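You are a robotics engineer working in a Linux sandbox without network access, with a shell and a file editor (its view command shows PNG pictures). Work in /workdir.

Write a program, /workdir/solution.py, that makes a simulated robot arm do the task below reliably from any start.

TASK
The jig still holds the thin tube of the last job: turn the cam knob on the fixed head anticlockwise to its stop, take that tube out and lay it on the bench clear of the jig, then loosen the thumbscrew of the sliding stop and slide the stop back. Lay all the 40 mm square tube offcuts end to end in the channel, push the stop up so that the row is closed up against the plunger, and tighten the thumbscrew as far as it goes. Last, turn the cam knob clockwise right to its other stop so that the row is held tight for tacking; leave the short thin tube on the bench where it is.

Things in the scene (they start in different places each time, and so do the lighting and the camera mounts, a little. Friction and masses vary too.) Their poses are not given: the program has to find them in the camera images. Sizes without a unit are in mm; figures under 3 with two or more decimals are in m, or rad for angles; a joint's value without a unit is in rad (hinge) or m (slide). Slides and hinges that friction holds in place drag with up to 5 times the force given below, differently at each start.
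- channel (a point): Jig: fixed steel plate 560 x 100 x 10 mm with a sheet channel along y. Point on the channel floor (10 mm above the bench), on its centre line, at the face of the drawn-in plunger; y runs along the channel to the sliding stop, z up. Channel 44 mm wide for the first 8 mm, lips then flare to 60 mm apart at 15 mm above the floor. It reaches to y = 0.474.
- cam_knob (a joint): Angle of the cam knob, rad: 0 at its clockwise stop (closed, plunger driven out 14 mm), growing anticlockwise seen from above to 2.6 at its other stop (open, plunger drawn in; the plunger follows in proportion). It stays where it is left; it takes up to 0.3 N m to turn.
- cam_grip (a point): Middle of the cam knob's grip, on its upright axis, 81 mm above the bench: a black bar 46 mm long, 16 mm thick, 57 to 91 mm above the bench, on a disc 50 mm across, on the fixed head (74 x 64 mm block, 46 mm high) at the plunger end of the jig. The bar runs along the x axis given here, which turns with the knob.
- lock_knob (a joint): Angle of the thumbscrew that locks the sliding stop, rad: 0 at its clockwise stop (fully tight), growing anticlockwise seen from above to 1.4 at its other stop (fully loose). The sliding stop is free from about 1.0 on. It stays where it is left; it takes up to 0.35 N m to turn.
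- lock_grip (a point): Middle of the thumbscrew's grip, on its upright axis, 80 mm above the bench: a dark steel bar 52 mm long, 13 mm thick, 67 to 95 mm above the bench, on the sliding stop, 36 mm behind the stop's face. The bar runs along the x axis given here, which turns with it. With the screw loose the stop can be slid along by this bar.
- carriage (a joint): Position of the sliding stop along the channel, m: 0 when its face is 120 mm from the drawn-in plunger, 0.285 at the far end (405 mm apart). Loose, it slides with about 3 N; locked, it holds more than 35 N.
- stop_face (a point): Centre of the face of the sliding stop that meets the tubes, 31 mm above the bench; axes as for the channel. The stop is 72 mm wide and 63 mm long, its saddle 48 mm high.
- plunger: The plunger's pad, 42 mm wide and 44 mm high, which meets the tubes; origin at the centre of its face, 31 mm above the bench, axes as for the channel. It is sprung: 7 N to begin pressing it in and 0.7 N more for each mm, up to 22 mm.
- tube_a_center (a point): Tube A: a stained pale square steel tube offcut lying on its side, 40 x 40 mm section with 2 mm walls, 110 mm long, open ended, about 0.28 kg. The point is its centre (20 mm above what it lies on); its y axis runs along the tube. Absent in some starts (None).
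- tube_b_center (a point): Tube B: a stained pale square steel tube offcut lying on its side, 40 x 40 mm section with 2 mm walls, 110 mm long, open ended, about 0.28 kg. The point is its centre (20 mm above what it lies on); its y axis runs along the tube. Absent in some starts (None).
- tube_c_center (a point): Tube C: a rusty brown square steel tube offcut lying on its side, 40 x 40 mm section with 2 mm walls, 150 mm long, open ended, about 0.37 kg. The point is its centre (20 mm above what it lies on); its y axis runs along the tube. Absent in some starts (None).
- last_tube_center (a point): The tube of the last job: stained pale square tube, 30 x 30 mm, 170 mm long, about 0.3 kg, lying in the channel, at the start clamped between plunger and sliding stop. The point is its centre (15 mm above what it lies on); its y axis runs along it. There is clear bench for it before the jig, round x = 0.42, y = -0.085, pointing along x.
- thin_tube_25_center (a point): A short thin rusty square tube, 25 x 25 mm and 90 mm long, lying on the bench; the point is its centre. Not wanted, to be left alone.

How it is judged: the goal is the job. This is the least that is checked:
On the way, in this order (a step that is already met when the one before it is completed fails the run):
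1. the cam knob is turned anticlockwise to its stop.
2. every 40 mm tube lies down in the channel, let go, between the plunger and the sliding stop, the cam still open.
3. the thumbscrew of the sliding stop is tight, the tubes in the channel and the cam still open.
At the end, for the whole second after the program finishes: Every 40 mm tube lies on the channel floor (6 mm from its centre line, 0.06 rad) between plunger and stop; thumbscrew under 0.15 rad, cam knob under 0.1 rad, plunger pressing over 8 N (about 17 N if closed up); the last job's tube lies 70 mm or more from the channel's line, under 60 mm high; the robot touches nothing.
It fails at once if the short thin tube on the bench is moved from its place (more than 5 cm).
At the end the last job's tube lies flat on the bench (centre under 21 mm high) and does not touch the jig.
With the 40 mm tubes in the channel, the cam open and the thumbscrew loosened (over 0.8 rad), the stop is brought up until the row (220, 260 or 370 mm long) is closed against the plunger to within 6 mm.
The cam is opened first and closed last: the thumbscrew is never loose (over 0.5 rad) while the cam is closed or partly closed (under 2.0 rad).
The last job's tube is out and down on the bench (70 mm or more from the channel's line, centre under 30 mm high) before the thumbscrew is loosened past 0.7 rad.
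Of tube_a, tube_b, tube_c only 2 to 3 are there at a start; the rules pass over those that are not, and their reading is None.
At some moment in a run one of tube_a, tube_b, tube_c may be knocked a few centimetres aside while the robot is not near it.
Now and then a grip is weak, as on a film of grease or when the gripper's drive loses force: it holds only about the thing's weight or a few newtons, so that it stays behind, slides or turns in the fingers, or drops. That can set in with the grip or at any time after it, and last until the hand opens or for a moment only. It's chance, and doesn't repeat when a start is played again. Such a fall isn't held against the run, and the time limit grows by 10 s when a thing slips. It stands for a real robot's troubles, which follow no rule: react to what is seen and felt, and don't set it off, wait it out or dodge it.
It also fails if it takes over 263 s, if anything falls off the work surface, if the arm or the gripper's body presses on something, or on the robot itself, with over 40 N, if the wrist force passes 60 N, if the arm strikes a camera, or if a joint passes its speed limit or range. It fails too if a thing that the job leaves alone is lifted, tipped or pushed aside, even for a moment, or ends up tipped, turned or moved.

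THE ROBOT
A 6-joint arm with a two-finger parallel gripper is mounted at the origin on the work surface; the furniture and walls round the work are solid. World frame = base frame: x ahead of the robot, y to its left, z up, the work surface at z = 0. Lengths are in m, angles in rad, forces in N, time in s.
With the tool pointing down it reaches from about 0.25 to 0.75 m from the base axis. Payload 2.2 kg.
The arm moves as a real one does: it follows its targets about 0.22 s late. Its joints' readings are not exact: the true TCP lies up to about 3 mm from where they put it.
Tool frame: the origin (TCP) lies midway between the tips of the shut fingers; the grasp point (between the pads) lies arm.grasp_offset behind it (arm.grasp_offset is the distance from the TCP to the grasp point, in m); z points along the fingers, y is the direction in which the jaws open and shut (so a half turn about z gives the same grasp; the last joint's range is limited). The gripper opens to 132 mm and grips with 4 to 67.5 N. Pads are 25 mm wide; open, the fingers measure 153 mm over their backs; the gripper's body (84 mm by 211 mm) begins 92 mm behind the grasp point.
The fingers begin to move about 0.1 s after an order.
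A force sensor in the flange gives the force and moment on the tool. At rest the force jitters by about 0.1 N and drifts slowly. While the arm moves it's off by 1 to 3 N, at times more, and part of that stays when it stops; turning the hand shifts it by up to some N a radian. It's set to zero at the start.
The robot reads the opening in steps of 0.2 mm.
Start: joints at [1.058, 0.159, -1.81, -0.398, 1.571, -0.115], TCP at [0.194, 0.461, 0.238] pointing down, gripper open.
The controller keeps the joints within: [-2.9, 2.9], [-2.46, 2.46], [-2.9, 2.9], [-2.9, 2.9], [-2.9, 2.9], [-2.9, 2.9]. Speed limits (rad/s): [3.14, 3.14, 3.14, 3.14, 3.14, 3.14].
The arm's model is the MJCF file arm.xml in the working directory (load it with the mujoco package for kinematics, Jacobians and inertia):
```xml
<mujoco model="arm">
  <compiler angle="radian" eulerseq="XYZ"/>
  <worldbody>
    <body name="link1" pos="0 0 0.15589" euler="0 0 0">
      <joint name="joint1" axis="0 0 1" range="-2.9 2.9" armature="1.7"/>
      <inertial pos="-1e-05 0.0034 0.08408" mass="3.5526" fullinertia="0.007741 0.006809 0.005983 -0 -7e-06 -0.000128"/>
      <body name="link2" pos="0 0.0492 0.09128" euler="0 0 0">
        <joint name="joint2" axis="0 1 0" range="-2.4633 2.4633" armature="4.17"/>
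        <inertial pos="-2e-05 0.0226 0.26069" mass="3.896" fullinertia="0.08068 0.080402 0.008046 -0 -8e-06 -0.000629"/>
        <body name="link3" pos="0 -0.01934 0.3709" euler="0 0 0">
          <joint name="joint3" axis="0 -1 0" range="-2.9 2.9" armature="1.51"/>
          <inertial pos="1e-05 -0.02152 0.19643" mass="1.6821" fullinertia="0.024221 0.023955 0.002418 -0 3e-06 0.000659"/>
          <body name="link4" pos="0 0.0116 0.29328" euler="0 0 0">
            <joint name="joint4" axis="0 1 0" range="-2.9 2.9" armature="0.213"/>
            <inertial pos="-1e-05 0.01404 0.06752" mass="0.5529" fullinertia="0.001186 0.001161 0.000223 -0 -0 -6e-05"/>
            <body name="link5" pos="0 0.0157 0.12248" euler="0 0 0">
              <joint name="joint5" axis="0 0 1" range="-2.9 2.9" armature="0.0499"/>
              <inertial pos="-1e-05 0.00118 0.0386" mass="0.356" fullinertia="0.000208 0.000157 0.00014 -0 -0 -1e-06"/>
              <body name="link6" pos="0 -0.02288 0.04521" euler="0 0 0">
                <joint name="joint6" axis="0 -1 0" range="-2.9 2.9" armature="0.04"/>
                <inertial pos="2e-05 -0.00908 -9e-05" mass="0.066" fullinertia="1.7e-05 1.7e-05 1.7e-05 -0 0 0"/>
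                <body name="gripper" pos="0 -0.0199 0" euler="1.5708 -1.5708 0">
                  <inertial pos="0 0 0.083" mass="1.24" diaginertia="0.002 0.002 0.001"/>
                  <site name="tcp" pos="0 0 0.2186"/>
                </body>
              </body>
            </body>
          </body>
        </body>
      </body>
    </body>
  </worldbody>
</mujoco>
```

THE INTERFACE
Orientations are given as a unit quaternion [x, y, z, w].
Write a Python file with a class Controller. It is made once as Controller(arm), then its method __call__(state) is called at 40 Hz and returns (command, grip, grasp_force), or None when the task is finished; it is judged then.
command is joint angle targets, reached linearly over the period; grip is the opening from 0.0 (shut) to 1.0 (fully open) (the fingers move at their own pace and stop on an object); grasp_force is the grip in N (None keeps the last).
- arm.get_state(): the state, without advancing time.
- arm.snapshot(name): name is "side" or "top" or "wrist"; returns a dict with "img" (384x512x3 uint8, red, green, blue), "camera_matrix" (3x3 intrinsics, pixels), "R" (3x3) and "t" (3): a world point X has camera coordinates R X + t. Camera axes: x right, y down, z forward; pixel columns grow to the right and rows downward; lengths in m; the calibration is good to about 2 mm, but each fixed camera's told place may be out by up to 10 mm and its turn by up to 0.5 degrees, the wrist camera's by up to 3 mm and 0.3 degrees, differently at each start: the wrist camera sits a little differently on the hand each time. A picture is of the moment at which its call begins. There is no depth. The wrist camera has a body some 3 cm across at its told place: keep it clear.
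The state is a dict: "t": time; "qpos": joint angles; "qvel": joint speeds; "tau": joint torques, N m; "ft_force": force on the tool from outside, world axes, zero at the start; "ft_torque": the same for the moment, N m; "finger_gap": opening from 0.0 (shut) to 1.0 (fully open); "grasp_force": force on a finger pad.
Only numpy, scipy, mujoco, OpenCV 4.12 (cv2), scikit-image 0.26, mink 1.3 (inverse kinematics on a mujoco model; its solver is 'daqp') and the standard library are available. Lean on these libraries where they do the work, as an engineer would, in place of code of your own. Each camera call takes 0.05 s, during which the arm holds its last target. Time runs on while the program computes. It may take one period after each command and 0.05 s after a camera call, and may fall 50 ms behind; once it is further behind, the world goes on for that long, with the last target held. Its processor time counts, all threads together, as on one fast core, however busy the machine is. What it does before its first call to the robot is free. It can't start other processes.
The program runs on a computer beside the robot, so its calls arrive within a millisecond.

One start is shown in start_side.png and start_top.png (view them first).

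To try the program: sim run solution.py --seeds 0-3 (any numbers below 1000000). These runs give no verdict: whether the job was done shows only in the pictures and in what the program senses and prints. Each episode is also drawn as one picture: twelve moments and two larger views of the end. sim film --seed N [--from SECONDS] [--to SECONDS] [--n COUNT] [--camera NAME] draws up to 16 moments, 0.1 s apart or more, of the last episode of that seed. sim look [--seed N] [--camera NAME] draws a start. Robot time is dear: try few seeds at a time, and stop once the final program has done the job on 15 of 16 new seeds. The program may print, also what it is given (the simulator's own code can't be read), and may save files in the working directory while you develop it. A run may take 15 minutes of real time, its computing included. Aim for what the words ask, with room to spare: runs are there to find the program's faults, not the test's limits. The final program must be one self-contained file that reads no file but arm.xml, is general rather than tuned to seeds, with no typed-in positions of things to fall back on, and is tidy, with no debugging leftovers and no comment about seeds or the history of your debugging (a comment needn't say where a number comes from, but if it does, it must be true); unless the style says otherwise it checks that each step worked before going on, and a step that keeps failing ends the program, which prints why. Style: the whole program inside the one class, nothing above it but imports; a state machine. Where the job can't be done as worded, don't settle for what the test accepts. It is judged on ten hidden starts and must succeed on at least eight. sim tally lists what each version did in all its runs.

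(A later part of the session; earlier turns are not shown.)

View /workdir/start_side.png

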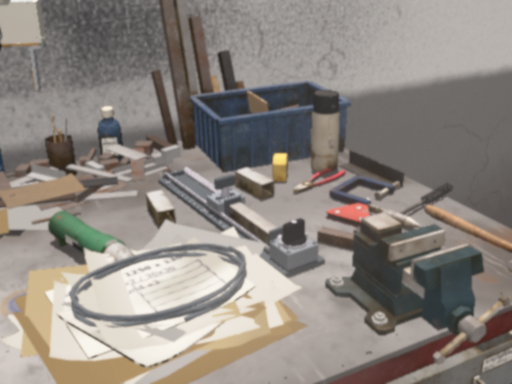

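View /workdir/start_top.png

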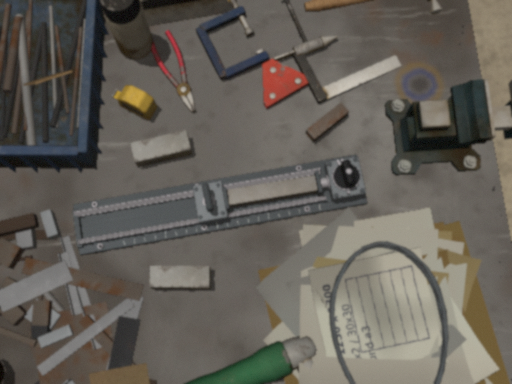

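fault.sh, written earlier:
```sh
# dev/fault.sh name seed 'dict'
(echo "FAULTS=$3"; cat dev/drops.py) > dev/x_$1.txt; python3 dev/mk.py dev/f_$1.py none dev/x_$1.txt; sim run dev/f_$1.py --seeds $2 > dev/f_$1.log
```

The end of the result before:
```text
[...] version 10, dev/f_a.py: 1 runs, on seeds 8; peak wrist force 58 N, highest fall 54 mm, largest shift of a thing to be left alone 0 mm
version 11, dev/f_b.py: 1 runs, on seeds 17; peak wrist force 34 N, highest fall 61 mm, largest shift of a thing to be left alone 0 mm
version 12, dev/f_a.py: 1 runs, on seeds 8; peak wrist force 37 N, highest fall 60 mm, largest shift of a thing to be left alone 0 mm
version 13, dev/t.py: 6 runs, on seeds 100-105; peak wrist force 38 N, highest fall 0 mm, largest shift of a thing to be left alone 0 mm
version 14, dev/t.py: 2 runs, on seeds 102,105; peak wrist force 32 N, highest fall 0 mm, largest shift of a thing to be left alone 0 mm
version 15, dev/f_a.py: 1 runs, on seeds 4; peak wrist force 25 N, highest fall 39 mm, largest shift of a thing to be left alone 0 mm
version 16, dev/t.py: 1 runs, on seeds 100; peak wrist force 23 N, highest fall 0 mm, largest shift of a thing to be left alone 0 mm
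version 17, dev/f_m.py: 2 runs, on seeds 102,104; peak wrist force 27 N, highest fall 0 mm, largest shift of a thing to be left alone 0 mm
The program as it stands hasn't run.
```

```bash
cd /workdir && cp solution.py dev/final_v1.py && sim run solution.py --seeds 200-203 2>&1 | tail -60
```

```text
seed 200: ran (145.32 s, 9.24 s of it while the program computed)
  peaks (forces smoothed over 0.04 s; joint_speed as a share of its limit): {'wrist_N': 27.16, 'joint_speed': 0.57}
  printed:
    Job done after 144.0 s
seed 201: ran (163.86 s, 11.33 s of it while the program computed)
  peaks (forces smoothed over 0.04 s; joint_speed as a share of its limit): {'wrist_N': 29.0, 'joint_speed': 0.56}
  printed:
    Job done after 162.6 s
seed 202: ran (166.19 s, 11.69 s of it while the program computed)
  peaks (forces smoothed over 0.04 s; joint_speed as a share of its limit): {'wrist_N': 29.64, 'joint_speed': 0.56}
  printed:
    Job done after 164.9 s
seed 203: ran (164.51 s, 11.31 s of it while the program computed)
  peaks (forces smoothed over 0.04 s; joint_speed as a share of its limit): {'wrist_N': 30.48, 'joint_speed': 0.57}
  printed:
    Job done after 163.2 s
seed 200 drawn, picture: /workdir/pics/film_35_200.png
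seed 201 drawn, picture: /workdir/pics/film_35_201.png
seed 202 drawn, picture: /workdir/pics/film_35_202.png
seed 203 drawn, picture: /workdir/pics/film_35_203.png
4 run
```

View /workdir/pics/film_35_200.png

View /workdir/pics/film_35_201.png

View /workdir/pics/film_35_202.png

View /workdir/pics/film_35_203.png

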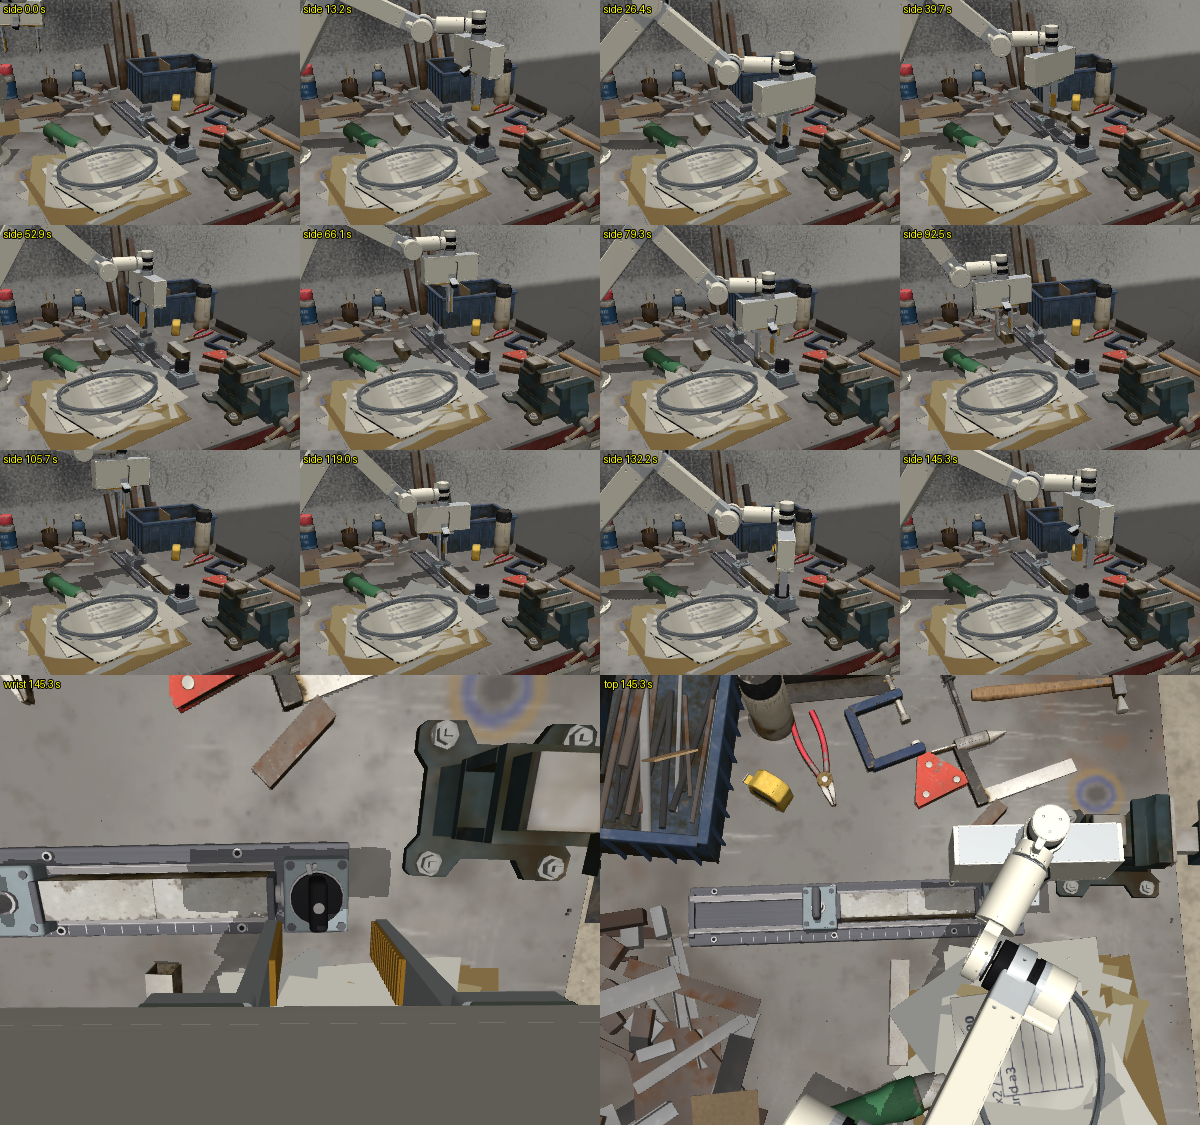

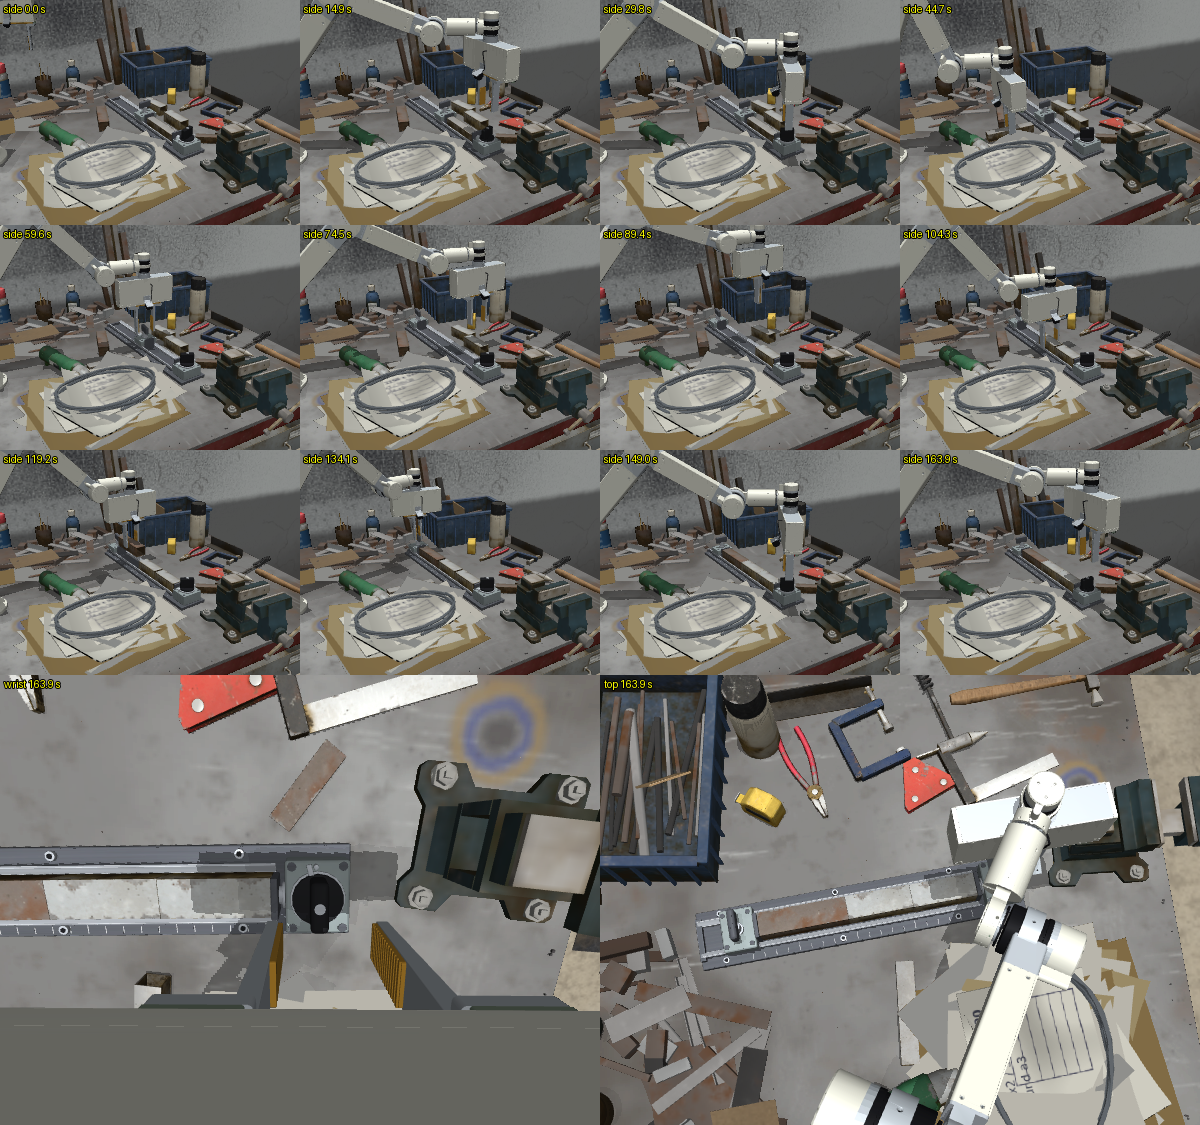

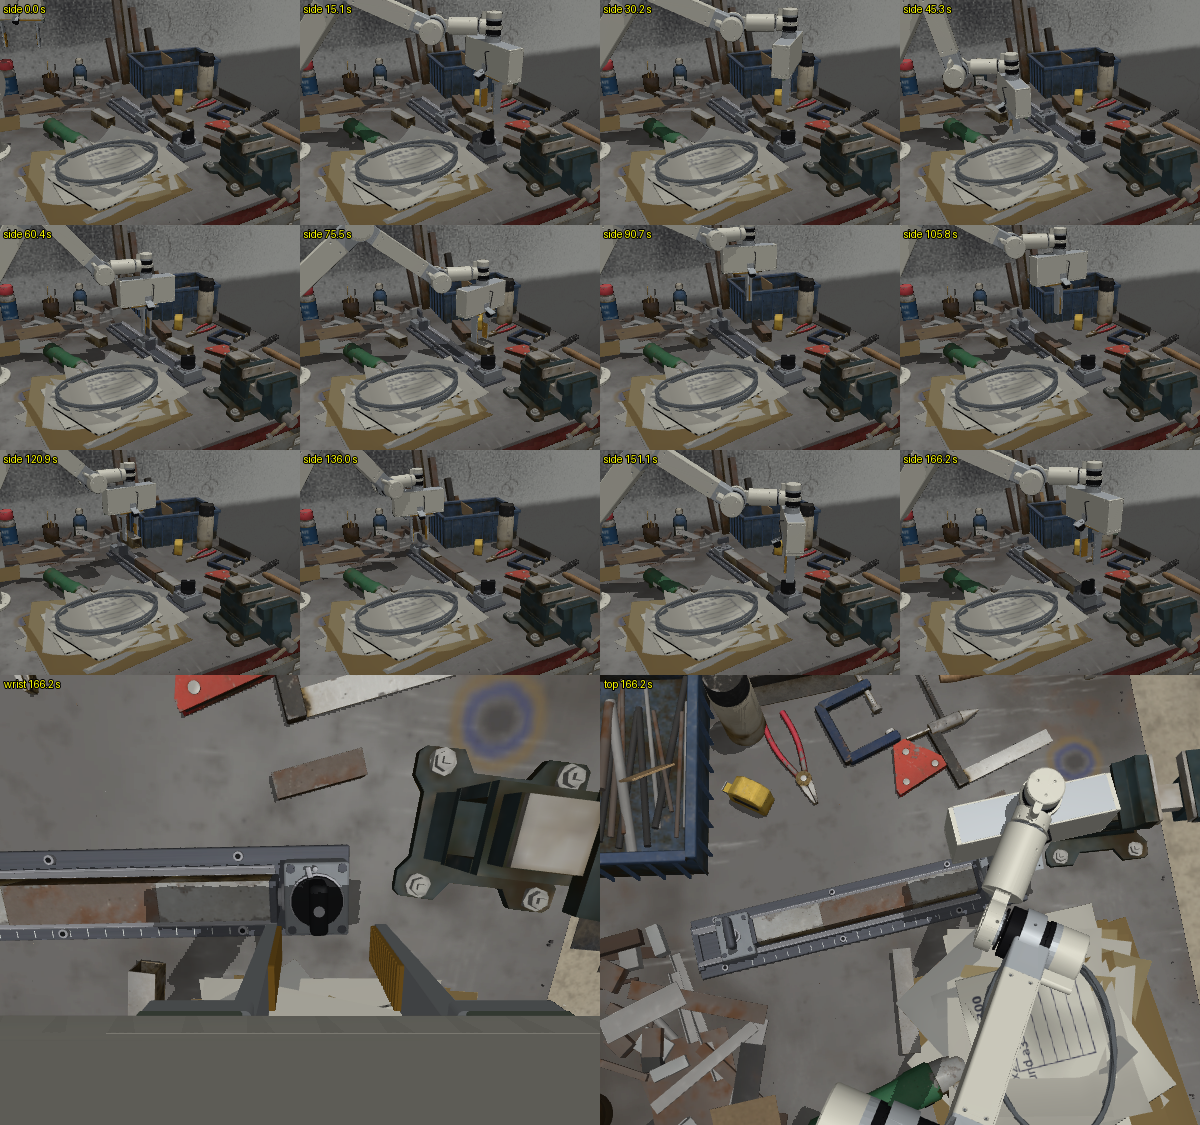

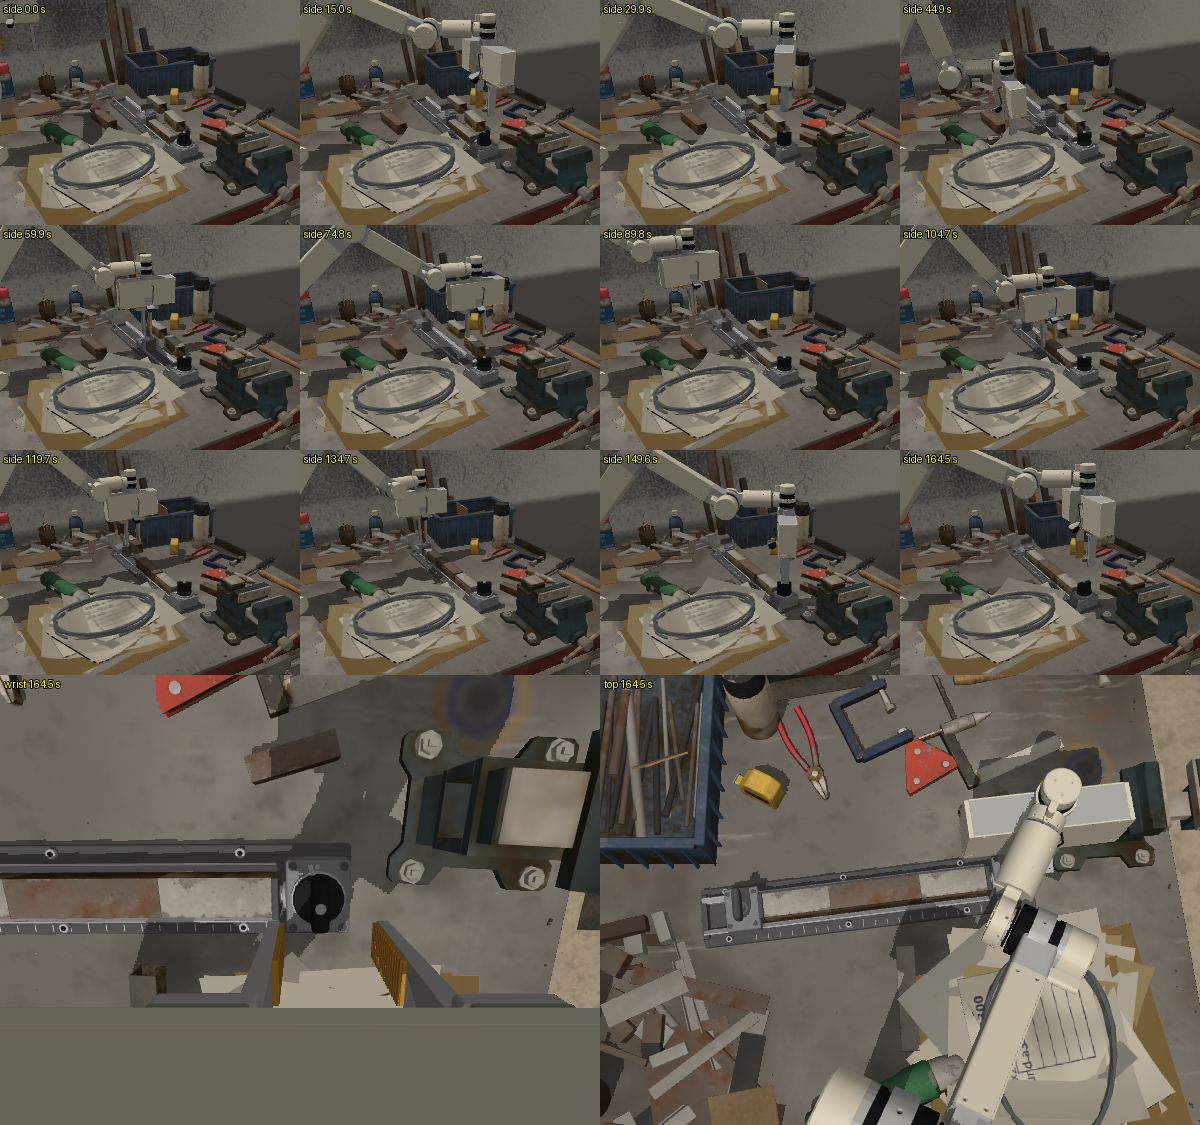

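```bash
cd /workdir && sim run solution.py --seeds 204-209 2>&1 | tail -60
```

```text
seed 204: ran (150.26 s, 10.86 s of it while the program computed)
  peaks (forces smoothed over 0.04 s; joint_speed as a share of its limit): {'wrist_N': 28.49, 'joint_speed': 0.56}
  printed:
    Job done after 149.0 s
seed 205: ran (165.07 s, 11.27 s of it while the program computed)
  peaks (forces smoothed over 0.04 s; joint_speed as a share of its limit): {'wrist_N': 29.94, 'joint_speed': 0.57}
  printed:
    37.7 s: the grip is only 14 N; gripping again
    Job done after 163.8 s
seed 206: ran (19.24 s, 2.04 s of it while the program computed)
  peaks (forces smoothed over 0.04 s; joint_speed as a share of its limit): {'wrist_N': 1.29, 'joint_speed': 0.48}
  printed:
    11.4 s, survey: the sliding stop is not to be seen
    12.5 s, survey: the top camera does not show the jig
    13.4 s, survey: the top camera does not show the jig
    14.3 s, survey: the top camera does not show the jig
    15.2 s, survey: the top camera does not show the jig
    16.1 s, survey: the top camera does not show the jig
    17.0 s, survey: the top camera does not show the jig
    Giving up in state survey: the top camera does not show the jig
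seed 207: ran (151.67 s, 10.88 s of it while the program computed)
  peaks (forces smoothed over 0.04 s; joint_speed as a share of its limit): {'wrist_N': 29.93, 'joint_speed': 0.56}
  printed:
    Job done after 150.4 s
seed 208: ran (164.03 s, 11.06 s of it while the program computed)
  peaks (forces smoothed over 0.04 s; joint_speed as a share of its limit): {'wrist_N': 29.88, 'joint_speed': 0.56}
  printed:
    Job done after 162.7 s
seed 209: ran (161.76 s, 9.61 s of it while the program computed)
  peaks (forces smoothed over 0.04 s; joint_speed as a share of its limit): {'wrist_N': 30.3, 'joint_speed': 0.57}
  printed:
    37.6 s: the grip is only 8 N; gripping again
    38.5 s: the grip is only 8 N; gripping again
    Job done after 160.5 s
seed 204 drawn, picture: /workdir/pics/film_41_204.png
seed 205 drawn, picture: /workdir/pics/film_41_205.png
seed 206 drawn, picture: /workdir/pics/film_41_206.png
seed 207 drawn, picture: /workdir/pics/film_41_207.png
seed 208 drawn, picture: /workdir/pics/film_41_208.png
seed 209 drawn, picture: /workdir/pics/film_41_209.png
6 run
```

View /workdir/pics/film_41_206.png

```bash
cd /workdir && cat solution.py | sed -n 1,620p
```

```bash
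cd /workdir && cat solution.py | sed -n 620,1170p
```

```bash
cd /workdir && cat dev/mk.py dev/off.py dev/ed.py dev/fault.sh; ls data | head -50
```

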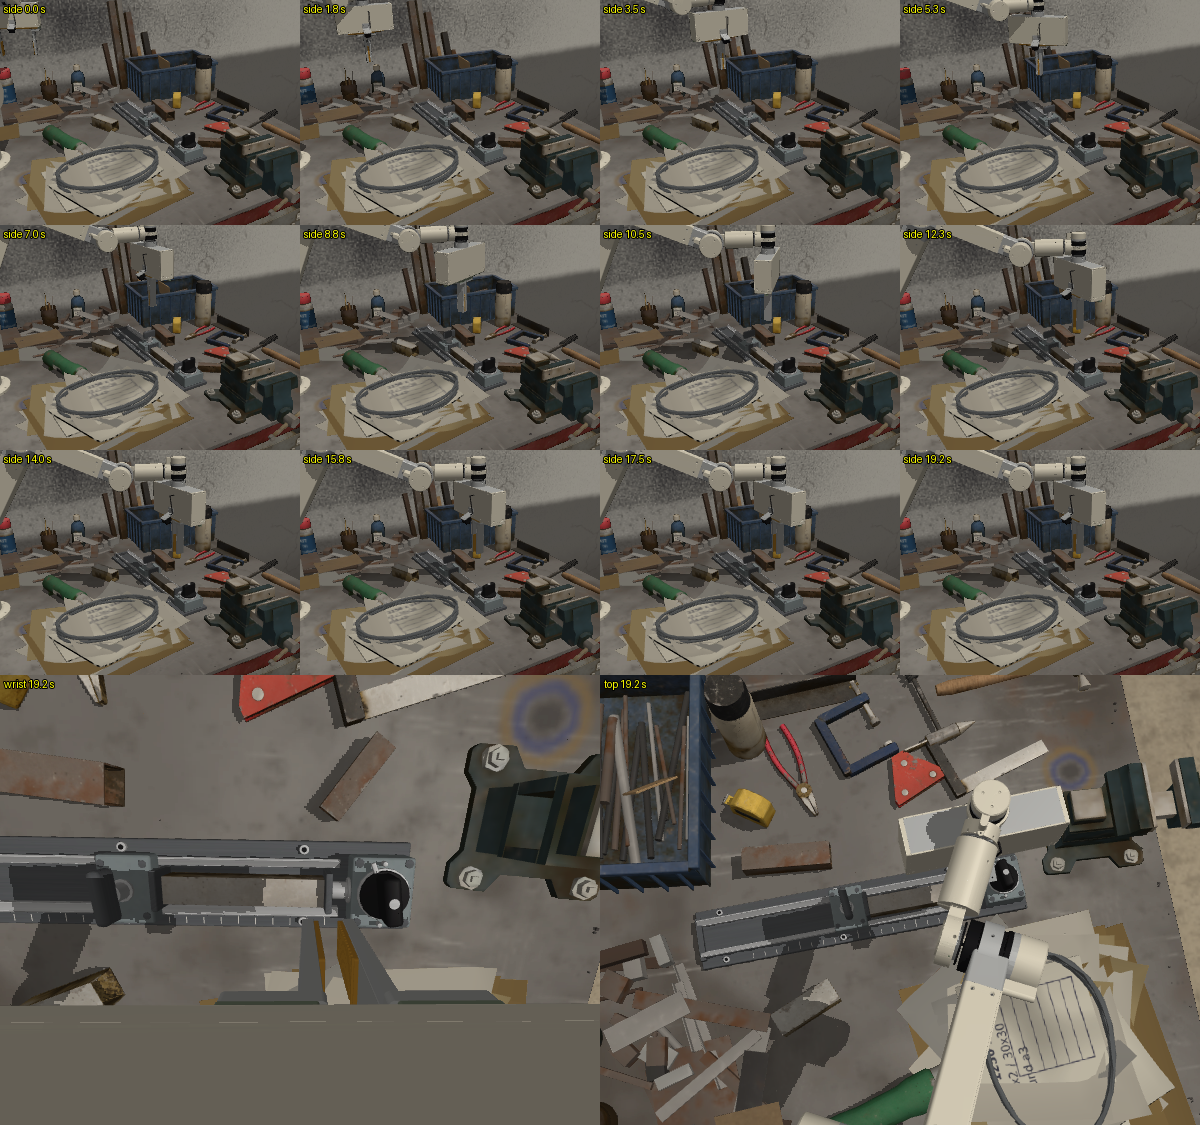

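```text
from collections import Counter
from types import SimpleNamespace

import cv2
import mink
import mujoco
import numpy as np
from scipy.optimize import differential_evolution, least_squares
from scipy.signal import find_peaks
from scipy.spatial.transform import Rotation
from skimage.feature import peak_local_max


class Controller:
    """Reloads the welding jig.

    A state machine: each state_* method is a generator that yields once per control
    period and returns the name of the next state. A step that goes wrong raises
    Setback; the hand is then freed and the state is tried again from a fresh look.

    The hand always points down, so its pose is (x, y, z, yaw), yaw being the direction
    of the tool's x axis. A box has a size (length, width, height) and a pose
    (x, y, z, heading, pitch, roll), heading being the direction of its length.
    """

    class Setback(Exception):
        """A step did not work; the message says why."""

    DT = 0.025
    MAX_SETBACKS = 6            # in any one state
    MAX_VISITS = 16             # to any one state

    # Hand.
    FULL_GAP = 0.132
    FINGER_THICKNESS = 0.0105
    PAD_WIDTH = 0.025
    BODY = (0.084, 0.211)
    MAX_GRIP = 67.5
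    KNOB_GRIP = 30.0
    LIGHT_GRIP = 10.0
    WRIST_RANGE = 2.1           # of joint 6: keeps the wrist camera off the forearm
    REACH = (0.25, 0.80)
    CRATE_Z = 0.145             # rim of the blue crate, in the way of the gripper's body
    TAPE_Z = 0.04               # yellow tape measure, in the way of the fingers
    SAFE_Z = 0.165              # fingertips clear the knobs and the crate

    # Jig, in its own frame: origin at the drawn-in plunger, y along the channel.
    FLOOR_Z = 0.010
    LIP_Z = 0.025
    KNOB_TOP = 0.095
    BOLTS = np.array([(x, y, 0.016) for y in (0.035, 0.235, 0.435) for x in (-0.041, 0.041)])
    CAM_CAP = np.array([0.0, -0.046, 0.092])
    STOP_RANGE = (0.120, 0.405)
    LOCK_BEHIND_FACE = 0.036
    SADDLE = (0.072, 0.055, 0.048)
    SADDLE_BEHIND_FACE = 0.0345
    KNOB_GAP = 0.056            # jaws this far open turn freely round either bar

    # Tubes.
    PALE_OFFCUT = (0.110, 0.040, 0.040)
    RUSTY_OFFCUT = (0.150, 0.040, 0.040)
    OFFCUTS = (PALE_OFFCUT, PALE_OFFCUT, RUSTY_OFFCUT)
    LAST_TUBE = (0.170, 0.030, 0.030)
    THIN_TUBE = (0.090, 0.025, 0.025)
    LAY_DOWN = (0.42, -0.085, 0.0)      # the clear bench named in the task: x, y, heading
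    ROW_GAP = 0.00875                   # between tubes as they are laid in
    FINGER_ROOM = 0.006                 # on each side of a tube, before gripping
    MIN_SCORE = 0.42                    # edge score at which a tube counts as seen
    SURE_SCORE = 0.48                   # the same where there may well be no tube
    MIN_HIDDEN_SCORE = 0.28             # the same for a missing tube, which may be partly hidden
    PALE_TINT = 0.05                    # any tube is warmer in colour than this
    RUSTY_TINT = 0.17                   # a rusty one than this
    TILT_PENALTY = 0.08                 # by which a tilted fit has to beat a level one

    def __init__(self, arm):
        self.arm = arm
        self.model = mujoco.MjModel.from_xml_path("arm.xml")
        self.data = mujoco.MjData(self.model)
        self.configuration = mink.Configuration(self.model)
        self.reach_task = mink.FrameTask("tcp", "site", position_cost=1.0, orientation_cost=0.3)

        self.pose = None                # commanded hand pose
        self.gap = self.FULL_GAP
        self.grip_force = self.MAX_GRIP
        self.held = None                # the tube in the hand

        self.jig = np.zeros(3)          # x, y, yaw
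        self.mount_error = np.zeros(6)
        self.joint_error = np.zeros(6)
        self.sightings = []             # (view, landmark, pixel)
        self.turning_bias = np.zeros(2)
        self.force_zero = np.zeros(3)
        self.torque_zero = 0.0

        self.cam = SimpleNamespace(name="cam knob", size=(0.044, 0.016, 0.032), z=0.073, grip_z=0.068,
                                   travel=2.6, y=self.CAM_CAP[1], angle=0.0)
        self.lock = SimpleNamespace(name="thumbscrew", size=(0.048, 0.013, 0.022), z=0.081, grip_z=0.072,
                                    travel=1.4, y=None, angle=0.0)
        self.floor_tint = 0.0
        self.offcuts = []
        self.last_tube = None
        self.bystanders = []
        self.crate = None
        self.tape = None
        self.blocked = []               # places where the fingers came down on something

        self.setbacks = Counter()
        self.machine = self.run()

    def __call__(self, state):
        self.sense(state)
        if self.pose is None:
            self.pose = self.hand.copy()
            self.configuration.update(state["qpos"])
        try:
            next(self.machine)
        except StopIteration:
            return None
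        return self.joint_targets(), self.gap / self.FULL_GAP, self.grip_force

    # ------------------------------------------------------------------ state machine

    def run(self):
        name, visits = "survey", Counter()
        while name != "done":
            visits[name] += 1
            if visits[name] > self.MAX_VISITS:
                print(f"Giving up in state {name}: the job is getting no further")
                return
            try:
                name = yield from getattr(self, "state_" + name)()
            except self.Setback as why:
                print(f"{self.state['t']:.1f} s, {name}: {why}")
                yield from self.free_hand()
                self.setbacks[name] += 1
                if self.setbacks[name] > self.MAX_SETBACKS:
                    print(f"Giving up in state {name}: {why}")
                    return
        print(f"Job done after {self.state['t']:.1f} s")

    def state_survey(self):
        """Find the jig, calibrate the hand and its camera on it, and find the tubes."""
        self.jig = self.find_jig(self.arm.snapshot("top"))
        self.gap = 0.0
        views, forces = [], [(self.hand[3], self.state["ft_force"])]
        quarter = np.pi / 2
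        for x, y, z, yaw in ((-0.12, 0.34, 0.24, quarter), (0.07, 0.28, 0.20, quarter),
                             (-0.08, 0.26, 0.22, 0.0), (0.06, 0.18, 0.18, 0.0),
                             (-0.03, 0.09, 0.22, -quarter), (0.0, 0.02, 0.18, 0.0)):
            yield from self.move([*self.from_jig(x, y), z, self.jig[2] + yaw])
            views.append((yield from self.look()))
            forces.append((self.hand[3], self.state["ft_force"]))
            self.fit_force_bias(forces)
        for radius in (0.028, 0.005):
            self.sightings = []
            self.calibrate(views, radius)
        if len(self.sightings) < 12:
            raise self.Setback("the jig's bolts are not where the top camera suggests")
        self.measure_stop(views)
        self.find_tubes(views)
        red, green, blue = range(3)
        self.crate = self.find_coloured(views, blue, red, 0.17, self.CRATE_Z)
        self.tape = self.find_coloured(views, green, blue, 0.5, self.TAPE_Z)
        return "open_cam"

    def state_open_cam(self):
        yield from self.turn_to_stop(self.cam, self.cam.travel)
        return "unload"

    def state_unload(self):
        """Take the last job's tube to the clear bench."""
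        tube = self.last_tube
        yield from self.settle_doubts()
        yield from self.inspect(tube)
        if not self.put_away(tube):
            yield from self.transfer(tube, self.lay_down_place())
            yield from self.inspect(tube)
            if not self.put_away(tube):
                raise self.Setback("the last job's tube is not lying flat on the clear bench")
        return "open_stop"

    def state_open_stop(self):
        """Loosen the thumbscrew and slide the stop back, well beyond the row to come."""
        yield from self.slide_stop(min(self.row_length() + 0.06, self.STOP_RANGE[1] - 0.001), tolerance=0.003)
        return "load"

    def state_load(self):
        """Lay in the next offcut, first moving up any that lies in its place."""
        yield from self.settle_doubts()
        waiting = [tube for tube in self.offcuts if not self.in_channel(tube)]
        if not waiting:
            return "check_bench"
        yield from self.inspect(waiting[0])
        if self.in_channel(waiting[0]):
            return "load"
        tube = self.first_to_move(waiting[0])
        if tube is not waiting[0]:
            yield from self.inspect(tube)
        yield from self.transfer(tube, self.slot(tube))
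        yield from self.inspect(tube)
        if not self.in_channel(tube):
            raise self.Setback("an offcut has not gone down into the channel")
        return "load"

    def state_check_bench(self):
        """Look for an offcut left on the bench: one that was knocked during the survey may have been missed."""
        if len(self.offcuts) < len(self.OFFCUTS):
            views = []
            for x, y in ((0.0, 0.12), (0.07, 0.25), (-0.07, 0.29)):
                yield from self.travel([*self.from_jig(x, y), 0.24, self.jig[2] + np.pi / 2], 0.0)
                views.append((yield from self.look()))
            if self.add_offcuts(views, self.SURE_SCORE):
                return "open_stop"
        return "check_row"

    def state_check_row(self):
        """Look over the whole row, in case a tube has been knocked since it was laid in."""
        yield from self.inspect_row()
        return "close_up" if all(map(self.in_channel, self.offcuts)) else "load"

    def state_close_up(self):
        """Push the row up against the plunger."""
        yield from self.slide_stop(self.row_length() - 0.001, tolerance=0.0025)
        return "tighten"

    def state_tighten(self):
        yield from self.turn_to_stop(self.lock, 0.0)
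        if abs(self.stop_face() - self.row_length()) > 0.0035:
            print(f"{self.state['t']:.1f} s: the stop has not stayed up against the row")
            return "close_up"
        return "check_closed_row"

    def state_check_closed_row(self):
        """Make sure that every offcut is in the closed row before it is clamped."""
        start = 0.0
        for tube in sorted(self.offcuts, key=lambda tube: self.to_jig(tube.pose)[1]):
            tube.pose[:2] = self.from_jig(self.to_jig(tube.pose)[0], start + tube.size[0] / 2)
            start += tube.size[0]
        yield from self.inspect_row()
        if not all(map(self.in_channel, self.offcuts)):
            print(f"{self.state['t']:.1f} s: an offcut has come out of the row")
            return "open_stop"
        return "close_cam"

    def state_close_cam(self):
        yield from self.turn_to_stop(self.cam, 0.0)
        yield from self.rise()
        yield from self.wait(0.4)
        return "done"

    # ------------------------------------------------------------------ what counts as done

    def row_length(self):
        return sum(tube.size[0] for tube in self.offcuts)

    def stop_face(self):
        return self.lock.y - self.LOCK_BEHIND_FACE

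    def lies_flat(self, tube, base):
        return abs(tube.pose[2] - base - tube.size[2] / 2) < 0.0035 and np.abs(tube.pose[4:]).max() < 0.07

    def lay_down_place(self):
        """The clear bench for the last job's tube, moved over if the jig or an offcut comes too near."""
        x, y, heading = self.LAY_DOWN
        place = np.array([x, y, self.LAST_TUBE[2] / 2, heading])
        place[0] -= max(0.062 - self.clearance(place, self.LAST_TUBE), 0.0)
        room = np.add(self.LAST_TUBE, [0.01, 0.045, 0.0])
        while place[1] > y - 0.04 and any(self.overlap(place, room, tube.pose, tube.size) for tube in self.offcuts):
            place[1] -= 0.005
        return place

    def clearance(self, pose, size):
        """Distance of a box's nearest corner from the channel's line."""
        return min(abs(self.to_jig(corner)[0]) for corner in self.footprint(pose, size))

    def put_away(self, tube):
        place = self.lay_down_place()
        return (self.lies_flat(tube, 0.0) and self.clearance(tube.pose, tube.size) > 0.056
                and np.linalg.norm(tube.pose[:2] - place[:2]) < 0.03
                and abs(self.wrap_half(tube.pose[3] - place[3])) < 0.4)

    def in_channel(self, tube):
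        across, along = self.to_jig(tube.pose)
        return (self.lies_flat(tube, self.FLOOR_Z) and abs(across) < 0.004 and 0.0 < along < self.stop_face()
                and abs(self.wrap_half(tube.pose[3] - self.jig[2] - np.pi / 2)) < 0.05)

    def slot(self, tube):
        """The (x, y, z, heading) at which an offcut is laid into the channel."""
        start = self.ROW_GAP
        for other in self.offcuts:
            if other is tube:
                break
            start += other.size[0] + self.ROW_GAP
        centre = self.from_jig(0.0, start + tube.size[0] / 2)
        return np.array([*centre, self.FLOOR_Z + tube.size[2] / 2, self.jig[2] + np.pi / 2])

    def first_to_move(self, tube):
        """The tube itself if its slot is free, else the one that has to make room for it."""
        for _ in self.offcuts:
            room = (tube.size[0] + 0.005, tube.size[1])
            blocking = [other for other in self.offcuts
                        if other is not tube and self.overlap(self.slot(tube), room, other.pose, other.size)]
            if not blocking:
                return tube
            tube = blocking[0]
        raise self.Setback("the offcuts lie in each other's places")

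    # ------------------------------------------------------------------ knobs and the stop

    def turn_to_stop(self, knob, goal):
        """Turn a knob until its end stop is felt, in as many strokes as the wrist needs."""
        for _ in range(4):
            end = yield from self.take_knob(knob, goal)
            felt = yield from self.stroke(knob, end, to_stop=end == goal)
            yield from self.let_go_of_knob(knob)
            if felt and abs(knob.angle - goal) < 0.15:
                knob.angle = goal
                return
        raise self.Setback(f"the {knob.name} stays at {knob.angle:.2f} rad")

    def take_knob(self, knob, goal):
        """Grip a knob's bar; returns how far towards the goal this grip can turn it."""
        if knob.y is None:
            yield from self.travel([*self.from_jig(-0.07, 0.3), 0.2, self.jig[2]], 0.0)
            self.measure_knob(knob, [(yield from self.look())])
        if np.linalg.norm(self.hand[:3] - [*self.from_jig(0.0, knob.y), knob.grip_z]) > 0.005:
            above = self.knob_grip(knob, goal)[0]
            above[2] = self.SAFE_Z
            yield from self.travel(above, self.KNOB_GAP)
            self.measure_knob(knob, [(yield from self.look())])
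            yield from self.move([*self.from_jig(0.0, knob.y), 0.10, above[3]], speed=0.15)
            if (yield from self.descend(knob.grip_z)):
                raise self.Setback(f"the fingers struck something on the way down to the {knob.name}")
            self.measure_knob(knob, [(yield from self.look())])
        pose, end = self.knob_grip(knob, goal)
< truncated lines 336-339 >
...< gap - knob.size[1] < 0.005:
            raise self.Setback(f"the fingers closed to {gap * 1000:.0f} mm on the {knob.name}")
        return end

    def knob_grip(self, knob, goal):
        """The hand pose on the bar that allows most of the turn, and the knob angle it reaches."""
        centre = self.from_jig(0.0, knob.y)
        middle = self.free_yaw(centre)
        options = []
        for half_turns in (-1, 0, 1):
            zero = self.jig[2] + half_turns * np.pi
            low, high = middle - self.WRIST_RANGE - zero, middle + self.WRIST_RANGE - zero
            if low <= knob.angle <= high:
                end = float(np.clip(goal, low, high))
                yaw = zero + knob.angle
                options.append((round(abs(end - goal), 3), abs(yaw - self.pose[3]), yaw, end))
        _, _, yaw, end = min(options)
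        return np.array([*centre, knob.grip_z, yaw]), end

    def stroke(self, knob, end, to_stop):
        """Turn the gripped bar to an angle; returns whether the end stop was felt there."""
        zero = self.pose[3] - knob.angle
        sense = np.sign(end - knob.travel / 2) if to_stop else np.sign(end - knob.angle)
        drags, speed, felt = [], 0.0, False
        for _ in range(round(8.0 / self.DT)):
            left = sense * (end - (self.hand[3] - zero))
            lead = sense * (self.pose[3] - self.hand[3])
            torque = -sense * (self.state["ft_torque"][2] - self.torque_zero)
            if left > 0.1:
                drags.append(torque)
            elif to_stop and torque > 0.35 + (np.median(drags) if len(drags) > 8 else 0.35):
                felt = not self.bar_slipping(knob, 0.0015)
                break
            if left < (-0.08 if to_stop else 0.05) or lead > 0.4:
                break
            if self.bar_slipping(knob, 0.003) or np.linalg.norm(self.force) > 35.0:
                break
            self.grip_force = float(np.clip(20.0 + 50.0 * torque, self.grip_force, self.MAX_GRIP))
            speed = min(speed + 0.08, float(np.clip(2.5 * (left - lead), 0.15, 1.0)))
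            self.pose[3] += sense * speed * self.DT
            self.give_way(np.eye(3))
            yield
        self.pose[3] = self.hand[3]
        return felt

    def slide_stop(self, face, tolerance):
        """Loosen the thumbscrew if need be, and slide the stop by its bar until its face is at a place."""
        for _ in range(3):
            if self.lock.angle < 1.1:
                yield from self.turn_to_stop(self.lock, self.lock.travel)
            yield from self.take_knob(self.lock, self.lock.angle)
            yield from self.push(face - self.stop_face())
            self.lock.y = self.to_jig(self.hand)[1]
            yield from self.let_go_of_knob(self.lock)
            if abs(self.stop_face() - face) < tolerance:
                return
        raise self.Setback(f"the stop stays {abs(self.stop_face() - face) * 1000:.0f} mm from its place")

    def push(self, distance):
        """Move the gripped thumbscrew along the channel, going by where the hand really is."""
        along = np.sign(distance) * np.array([*self.direction(self.jig[2] + np.pi / 2), 0.0])
        sideways = np.eye(3) - np.outer(along, along)
        goal, speed = self.hand[:3] @ along + abs(distance), 0.0
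        for _ in range(round(16.0 / self.DT)):
            left = goal - self.hand[:3] @ along
            if left < 0.0004 or np.linalg.norm(self.force) > 42.0 or self.bar_slipping(self.lock, 0.001):
                break
            pace = np.interp(np.linalg.norm(sideways @ self.force), [12.0, 26.0], [0.05, 0.01])
            if distance < 0:
                pace = min(pace, 0.02)      # it is about to meet the tubes
            speed = min(speed + 0.0007, float(np.clip(1.5 * left, 0.005, pace)))
            self.pose[:3] += speed * self.DT * along
            self.give_way(1.6 * sideways)
            yield
        self.pose[:3] += along * ((self.hand[:3] - self.pose[:3]) @ along)
        yield from self.wait(0.2)

    def bar_slipping(self, knob, play):
        """Whether the jaws no longer lie flat on the bar; if so the grip is eased, lest it snap shut off centre."""
        slipping = abs(self.finger_gap - knob.size[1]) > play
        if slipping:
            self.grip_force = self.LIGHT_GRIP
        return slipping

    def give_way(self, directions):
        """Yield to sideways forces on a gripped bar."""
        force = directions @ self.force
        self.pose[:3] += 0.00025 * self.DT * (force - np.clip(force, -4.0, 4.0))

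    def let_go_of_knob(self, knob):
        """Open the hand and see where the knob has been left."""
        self.gap, self.grip_force = self.KNOB_GAP, self.LIGHT_GRIP
        yield from self.wait(0.25)
        self.pose[:3] = *self.from_jig(0.0, knob.y), knob.grip_z
        yield from self.open_jaws(self.KNOB_GAP)
        self.measure_knob(knob, [(yield from self.look())])

    # ------------------------------------------------------------------ carrying tubes

    def transfer(self, tube, place):
        """Carry a tube to place = (x, y, z, heading) of its centre; put it back if it won't go there."""
        origin = tube.pose[:4].copy()
        if self.lies_flat(tube, 0.0):
            tube.on_bench = origin
        yield from self.pick(tube)
        if self.finger_gap > tube.size[1] + 0.003 and tube.on_bench is not None:
            trouble, origin = "a tube was caught by its corners", tube.on_bench
        else:
            yield from self.carry(tube, place)
            if (yield from self.set_down(tube, place)):
                return
            trouble = "a tube came down on something"
            for other in self.offcuts:
                other.in_doubt = other is not tube and np.linalg.norm(other.pose[:2] - place[:2]) < 0.25
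        yield from self.carry(tube, origin)
        yield from self.set_down(tube, origin, anywhere=True)
        raise self.Setback(trouble + " and has been put back")

    def pick(self, tube):
        shift, z, top, opening = self.plan_grip(tube)
        yaw = self.hand_yaw(tube.pose, tube.pose[3])
        spot = tube.pose[:2] + shift * self.direction(tube.pose[3])
        yield from self.travel([*spot, self.SAFE_Z, yaw], opening)
        yield from self.move([*spot, top + 0.016, yaw], speed=0.18)
        if (yield from self.descend(z)):
            if self.hand[2] > top - 0.008:
                self.blocked.append(spot)
                raise self.Setback("the fingers struck something on the way down to a tube")
            yield from self.move(self.hand + [0.0, 0.0, 0.002, 0.0])
        yield from self.settle()
        for _ in range(3):
            gap = yield from self.squeeze(self.MAX_GRIP)
            if not tube.size[1] - 0.003 < gap < tube.size[1] * 1.45:
                raise self.Setback(f"the fingers closed to {gap * 1000:.0f} mm on a tube")
            if self.state["grasp_force"] > 0.6 * self.MAX_GRIP:
                break
            print(f"{self.state['t']:.1f} s: the grip is only {self.state['grasp_force']:.0f} N; gripping again")
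            yield from self.open_jaws(opening)
        else:
            raise self.Setback("the grip on a tube stays weak")
        self.held = tube
        # Where the tube's centre is in the hand: ahead along the tool's x axis, and up.
        tube.ahead = (tube.pose[:2] - self.hand[:2]) @ self.direction(yaw)
        tube.above = tube.pose[2] - self.hand[2]

    def plan_grip(self, tube):
        """Where the fingers have room: shift along the tube, fingertip height, the tube's top there, jaw opening."""
        (length, width, height), (heading, pitch, roll) = tube.size, tube.pose[3:]
        rolled = abs(np.sin(2 * roll))
        opening = width * np.sqrt(1 + rolled) + 2 * self.FINGER_ROOM
        finger_size = (self.PAD_WIDTH + 0.004, self.FINGER_THICKNESS + 0.004)
        to_finger = (opening + self.FINGER_THICKNESS) / 2 * self.direction(heading + np.pi / 2)
        obstacles = self.jig_parts() + [(other.pose, other.size, other.pose[2] + other.size[2] / 2)
                                        for other in [self.last_tube, *self.offcuts, *self.bystanders]
                                        if other is not tube]
        options = []
        for shift in np.linspace(-1, 1, 21) * min(length / 2 - 0.009, 0.06):
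            spot = tube.pose[:2] + shift * self.direction(heading)
            top = tube.pose[2] + height / 2 - shift * np.tan(pitch)
            z = max(top - 0.020 - 0.012 * rolled, 0.008)
            cost = abs(shift) + 0.1 * sum(np.linalg.norm(spot - place) < 0.024 for place in self.blocked)
            cost += 3 * self.intrusion([*spot, 0.0, heading], np.add(self.BODY, 0.012), self.crate)
            for finger in ([*(spot + to_finger), 0.0, heading], [*(spot - to_finger), 0.0, heading]):
                cost += 10 * self.intrusion(finger, np.add(finger_size, 0.02), self.tape)
                for pose, size, obstacle_top in obstacles:
                    if self.overlap(finger, finger_size, pose, size):
                        z = max(z, obstacle_top + 0.002)
            if top - z > 0.009:
                options.append((cost - 2 * (top - z), shift, z, top))
        if not options:
            raise self.Setback("there is no room for the fingers beside a tube")
        return (*min(options)[1:], opening)

    def jig_parts(self):
        """(pose, size, height) of the channel, the head, the stop's saddle and the room its thumbscrew takes."""
        parts = ((0.235, (0.066, 0.480), self.LIP_Z),
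                 (self.cam.y, (0.074, 0.092), self.KNOB_TOP),
                 (self.stop_face() + self.SADDLE_BEHIND_FACE, self.SADDLE, self.SADDLE[2]),
                 (self.lock.y, (0.054, 0.074), self.KNOB_TOP))
        return [([*self.from_jig(0.0, y), 0.0, self.jig[2]], size, height) for y, size, height in parts]

    def carry(self, tube, place):
        """Lift the tube just clear of what is in its way and bring it over the place."""
        start, self.grip_force = self.pose.copy(), self.MAX_GRIP
        yaw = self.hand_yaw(place, place[3])
        goal = np.array([*(place[:2] - tube.ahead * self.direction(yaw)), 0.0, yaw])
        underside = 0.066       # over the other tubes, even if it has sagged in the fingers
        for share in np.linspace(0.0, 1.0, 15):
            passing = start + share * (goal - start)
            passing[:2] += tube.ahead * self.direction(passing[3])
            for pose, size, height in self.jig_parts():
                if self.overlap(passing, np.add(tube.size, 0.004), pose, size):
                    underside = max(underside, height + 0.011)
        goal[2] = start[2] = max(underside + tube.size[2] / 2 - tube.above, start[2])
        yield from self.move(self.pose + [0.0, 0.0, 0.018, 0.0], speed=0.05)
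        yield from self.move(start, speed=0.15)
        yield from self.wait(0.1)
        yield from self.move(goal, speed=0.18, spin=1.0)

    def set_down(self, tube, place, anywhere=False):
        """Lower the tube until it rests, and let go; returns False if it comes to rest far too high."""
        self.measure_in_hand(tube, (yield from self.look()))
        yield from self.move([*(place[:2] - tube.ahead * self.direction(self.pose[3])), *self.pose[2:]])
        self.grip_force = min(20.0 + 700.0 * abs(tube.ahead), self.MAX_GRIP)   # a hard grip would jolt on landing
        z = place[2] - tube.above
        touched = yield from self.descend(z - 0.005, creep_for=0.012)
        if touched and self.hand[2] - z > 0.03 and not anywhere:
            return False
        if touched and self.hand[2] - z > 0.005:
            # One end may be hanging low: a light grip lets the tube swing level as it is lowered.
            self.grip_force = self.LIGHT_GRIP
            yield from self.descend(z - 0.003, creep_for=0.012)
        self.held = None
        tube.pose = np.array([*place, 0.0, 0.0])
        yield from self.wait(0.15)
        yield from self.open_jaws(self.finger_gap + 2 * self.FINGER_ROOM)
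        yield from self.rise()
        return True

    def check_hold(self):
        """Keep track of the tube in the hand, and notice when it is gone."""
        tube = self.held
        if tube is None:
            return
        if self.finger_gap < tube.size[1] - 0.004:
            self.held = None
            raise self.Setback("a tube has slipped out of the fingers")
        tube.pose[:2] = self.hand[:2] + tube.ahead * self.direction(self.hand[3])
        tube.pose[3] = self.hand[3]

    def free_hand(self):
        """After a setback: stop, let go of whatever is held, and rise clear."""
        self.held = None
        self.pose = self.hand.copy()
        if self.gap == 0.0:
            yield from self.open_jaws(self.finger_gap + 2 * self.FINGER_ROOM)
        yield from self.wait(0.3)
        while self.pose[2] < self.SAFE_Z and np.linalg.norm(self.force) < 35.0:
            self.pose[2] += (0.04 if np.linalg.norm(self.force) > 12.0 else 0.1) * self.DT
            self.give_way(np.diag([3.0, 3.0, 0.0]))
            yield
        yield from self.wait(0.3)

    # ------------------------------------------------------------------ moving the arm

    def sense(self, state):
        self.state = state
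        tool = self.tool_frame(state["qpos"] + self.joint_error)
        yaw = np.arctan2(tool[1, 0], tool[0, 0])
        if self.pose is not None:
            yaw += 2 * np.pi * np.round((self.pose[3] - yaw) / (2 * np.pi))
        self.hand = np.array([*tool[:3, 3], yaw])
        self.finger_gap = state["finger_gap"] * self.FULL_GAP
        self.force = state["ft_force"] - self.force_bias(yaw) - self.force_zero

    def force_bias(self, yaw):
        """The part of the force reading that turns with the hand."""
        return Rotation.from_euler("z", yaw).apply([*self.turning_bias, 0.0])

    def fit_force_bias(self, readings):
        """Fit the turning part of the force reading to (yaw, force) pairs taken in free air."""
        turns = np.exp(1j * np.array([yaw for yaw, _ in readings]))
        sideways = np.array([force[0] + 1j * force[1] for _, force in readings])
        bias = np.linalg.lstsq(np.c_[turns, np.ones(len(turns))], sideways, rcond=0.05)[0][0]
        self.turning_bias = np.array([bias.real, bias.imag])
        self.zero_force()

    def zero_force(self):
        self.force_zero = self.state["ft_force"] - self.force_bias(self.hand[3])
        self.torque_zero = self.state["ft_torque"][2]
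        self.force = np.zeros(3)

    def tool_frame(self, joints):
        self.data.qpos[:] = joints
        mujoco.mj_kinematics(self.model, self.data)
        frame = np.eye(4)
        frame[:3, :3], frame[:3, 3] = self.data.site_xmat[0].reshape(3, 3), self.data.site_xpos[0]
        return frame

    def joint_targets(self):
        down = mink.SO3.from_z_radians(self.pose[3]) @ mink.SO3.from_x_radians(np.pi)
        self.reach_task.set_target(mink.SE3.from_rotation_and_translation(down, self.pose[:3]))
```

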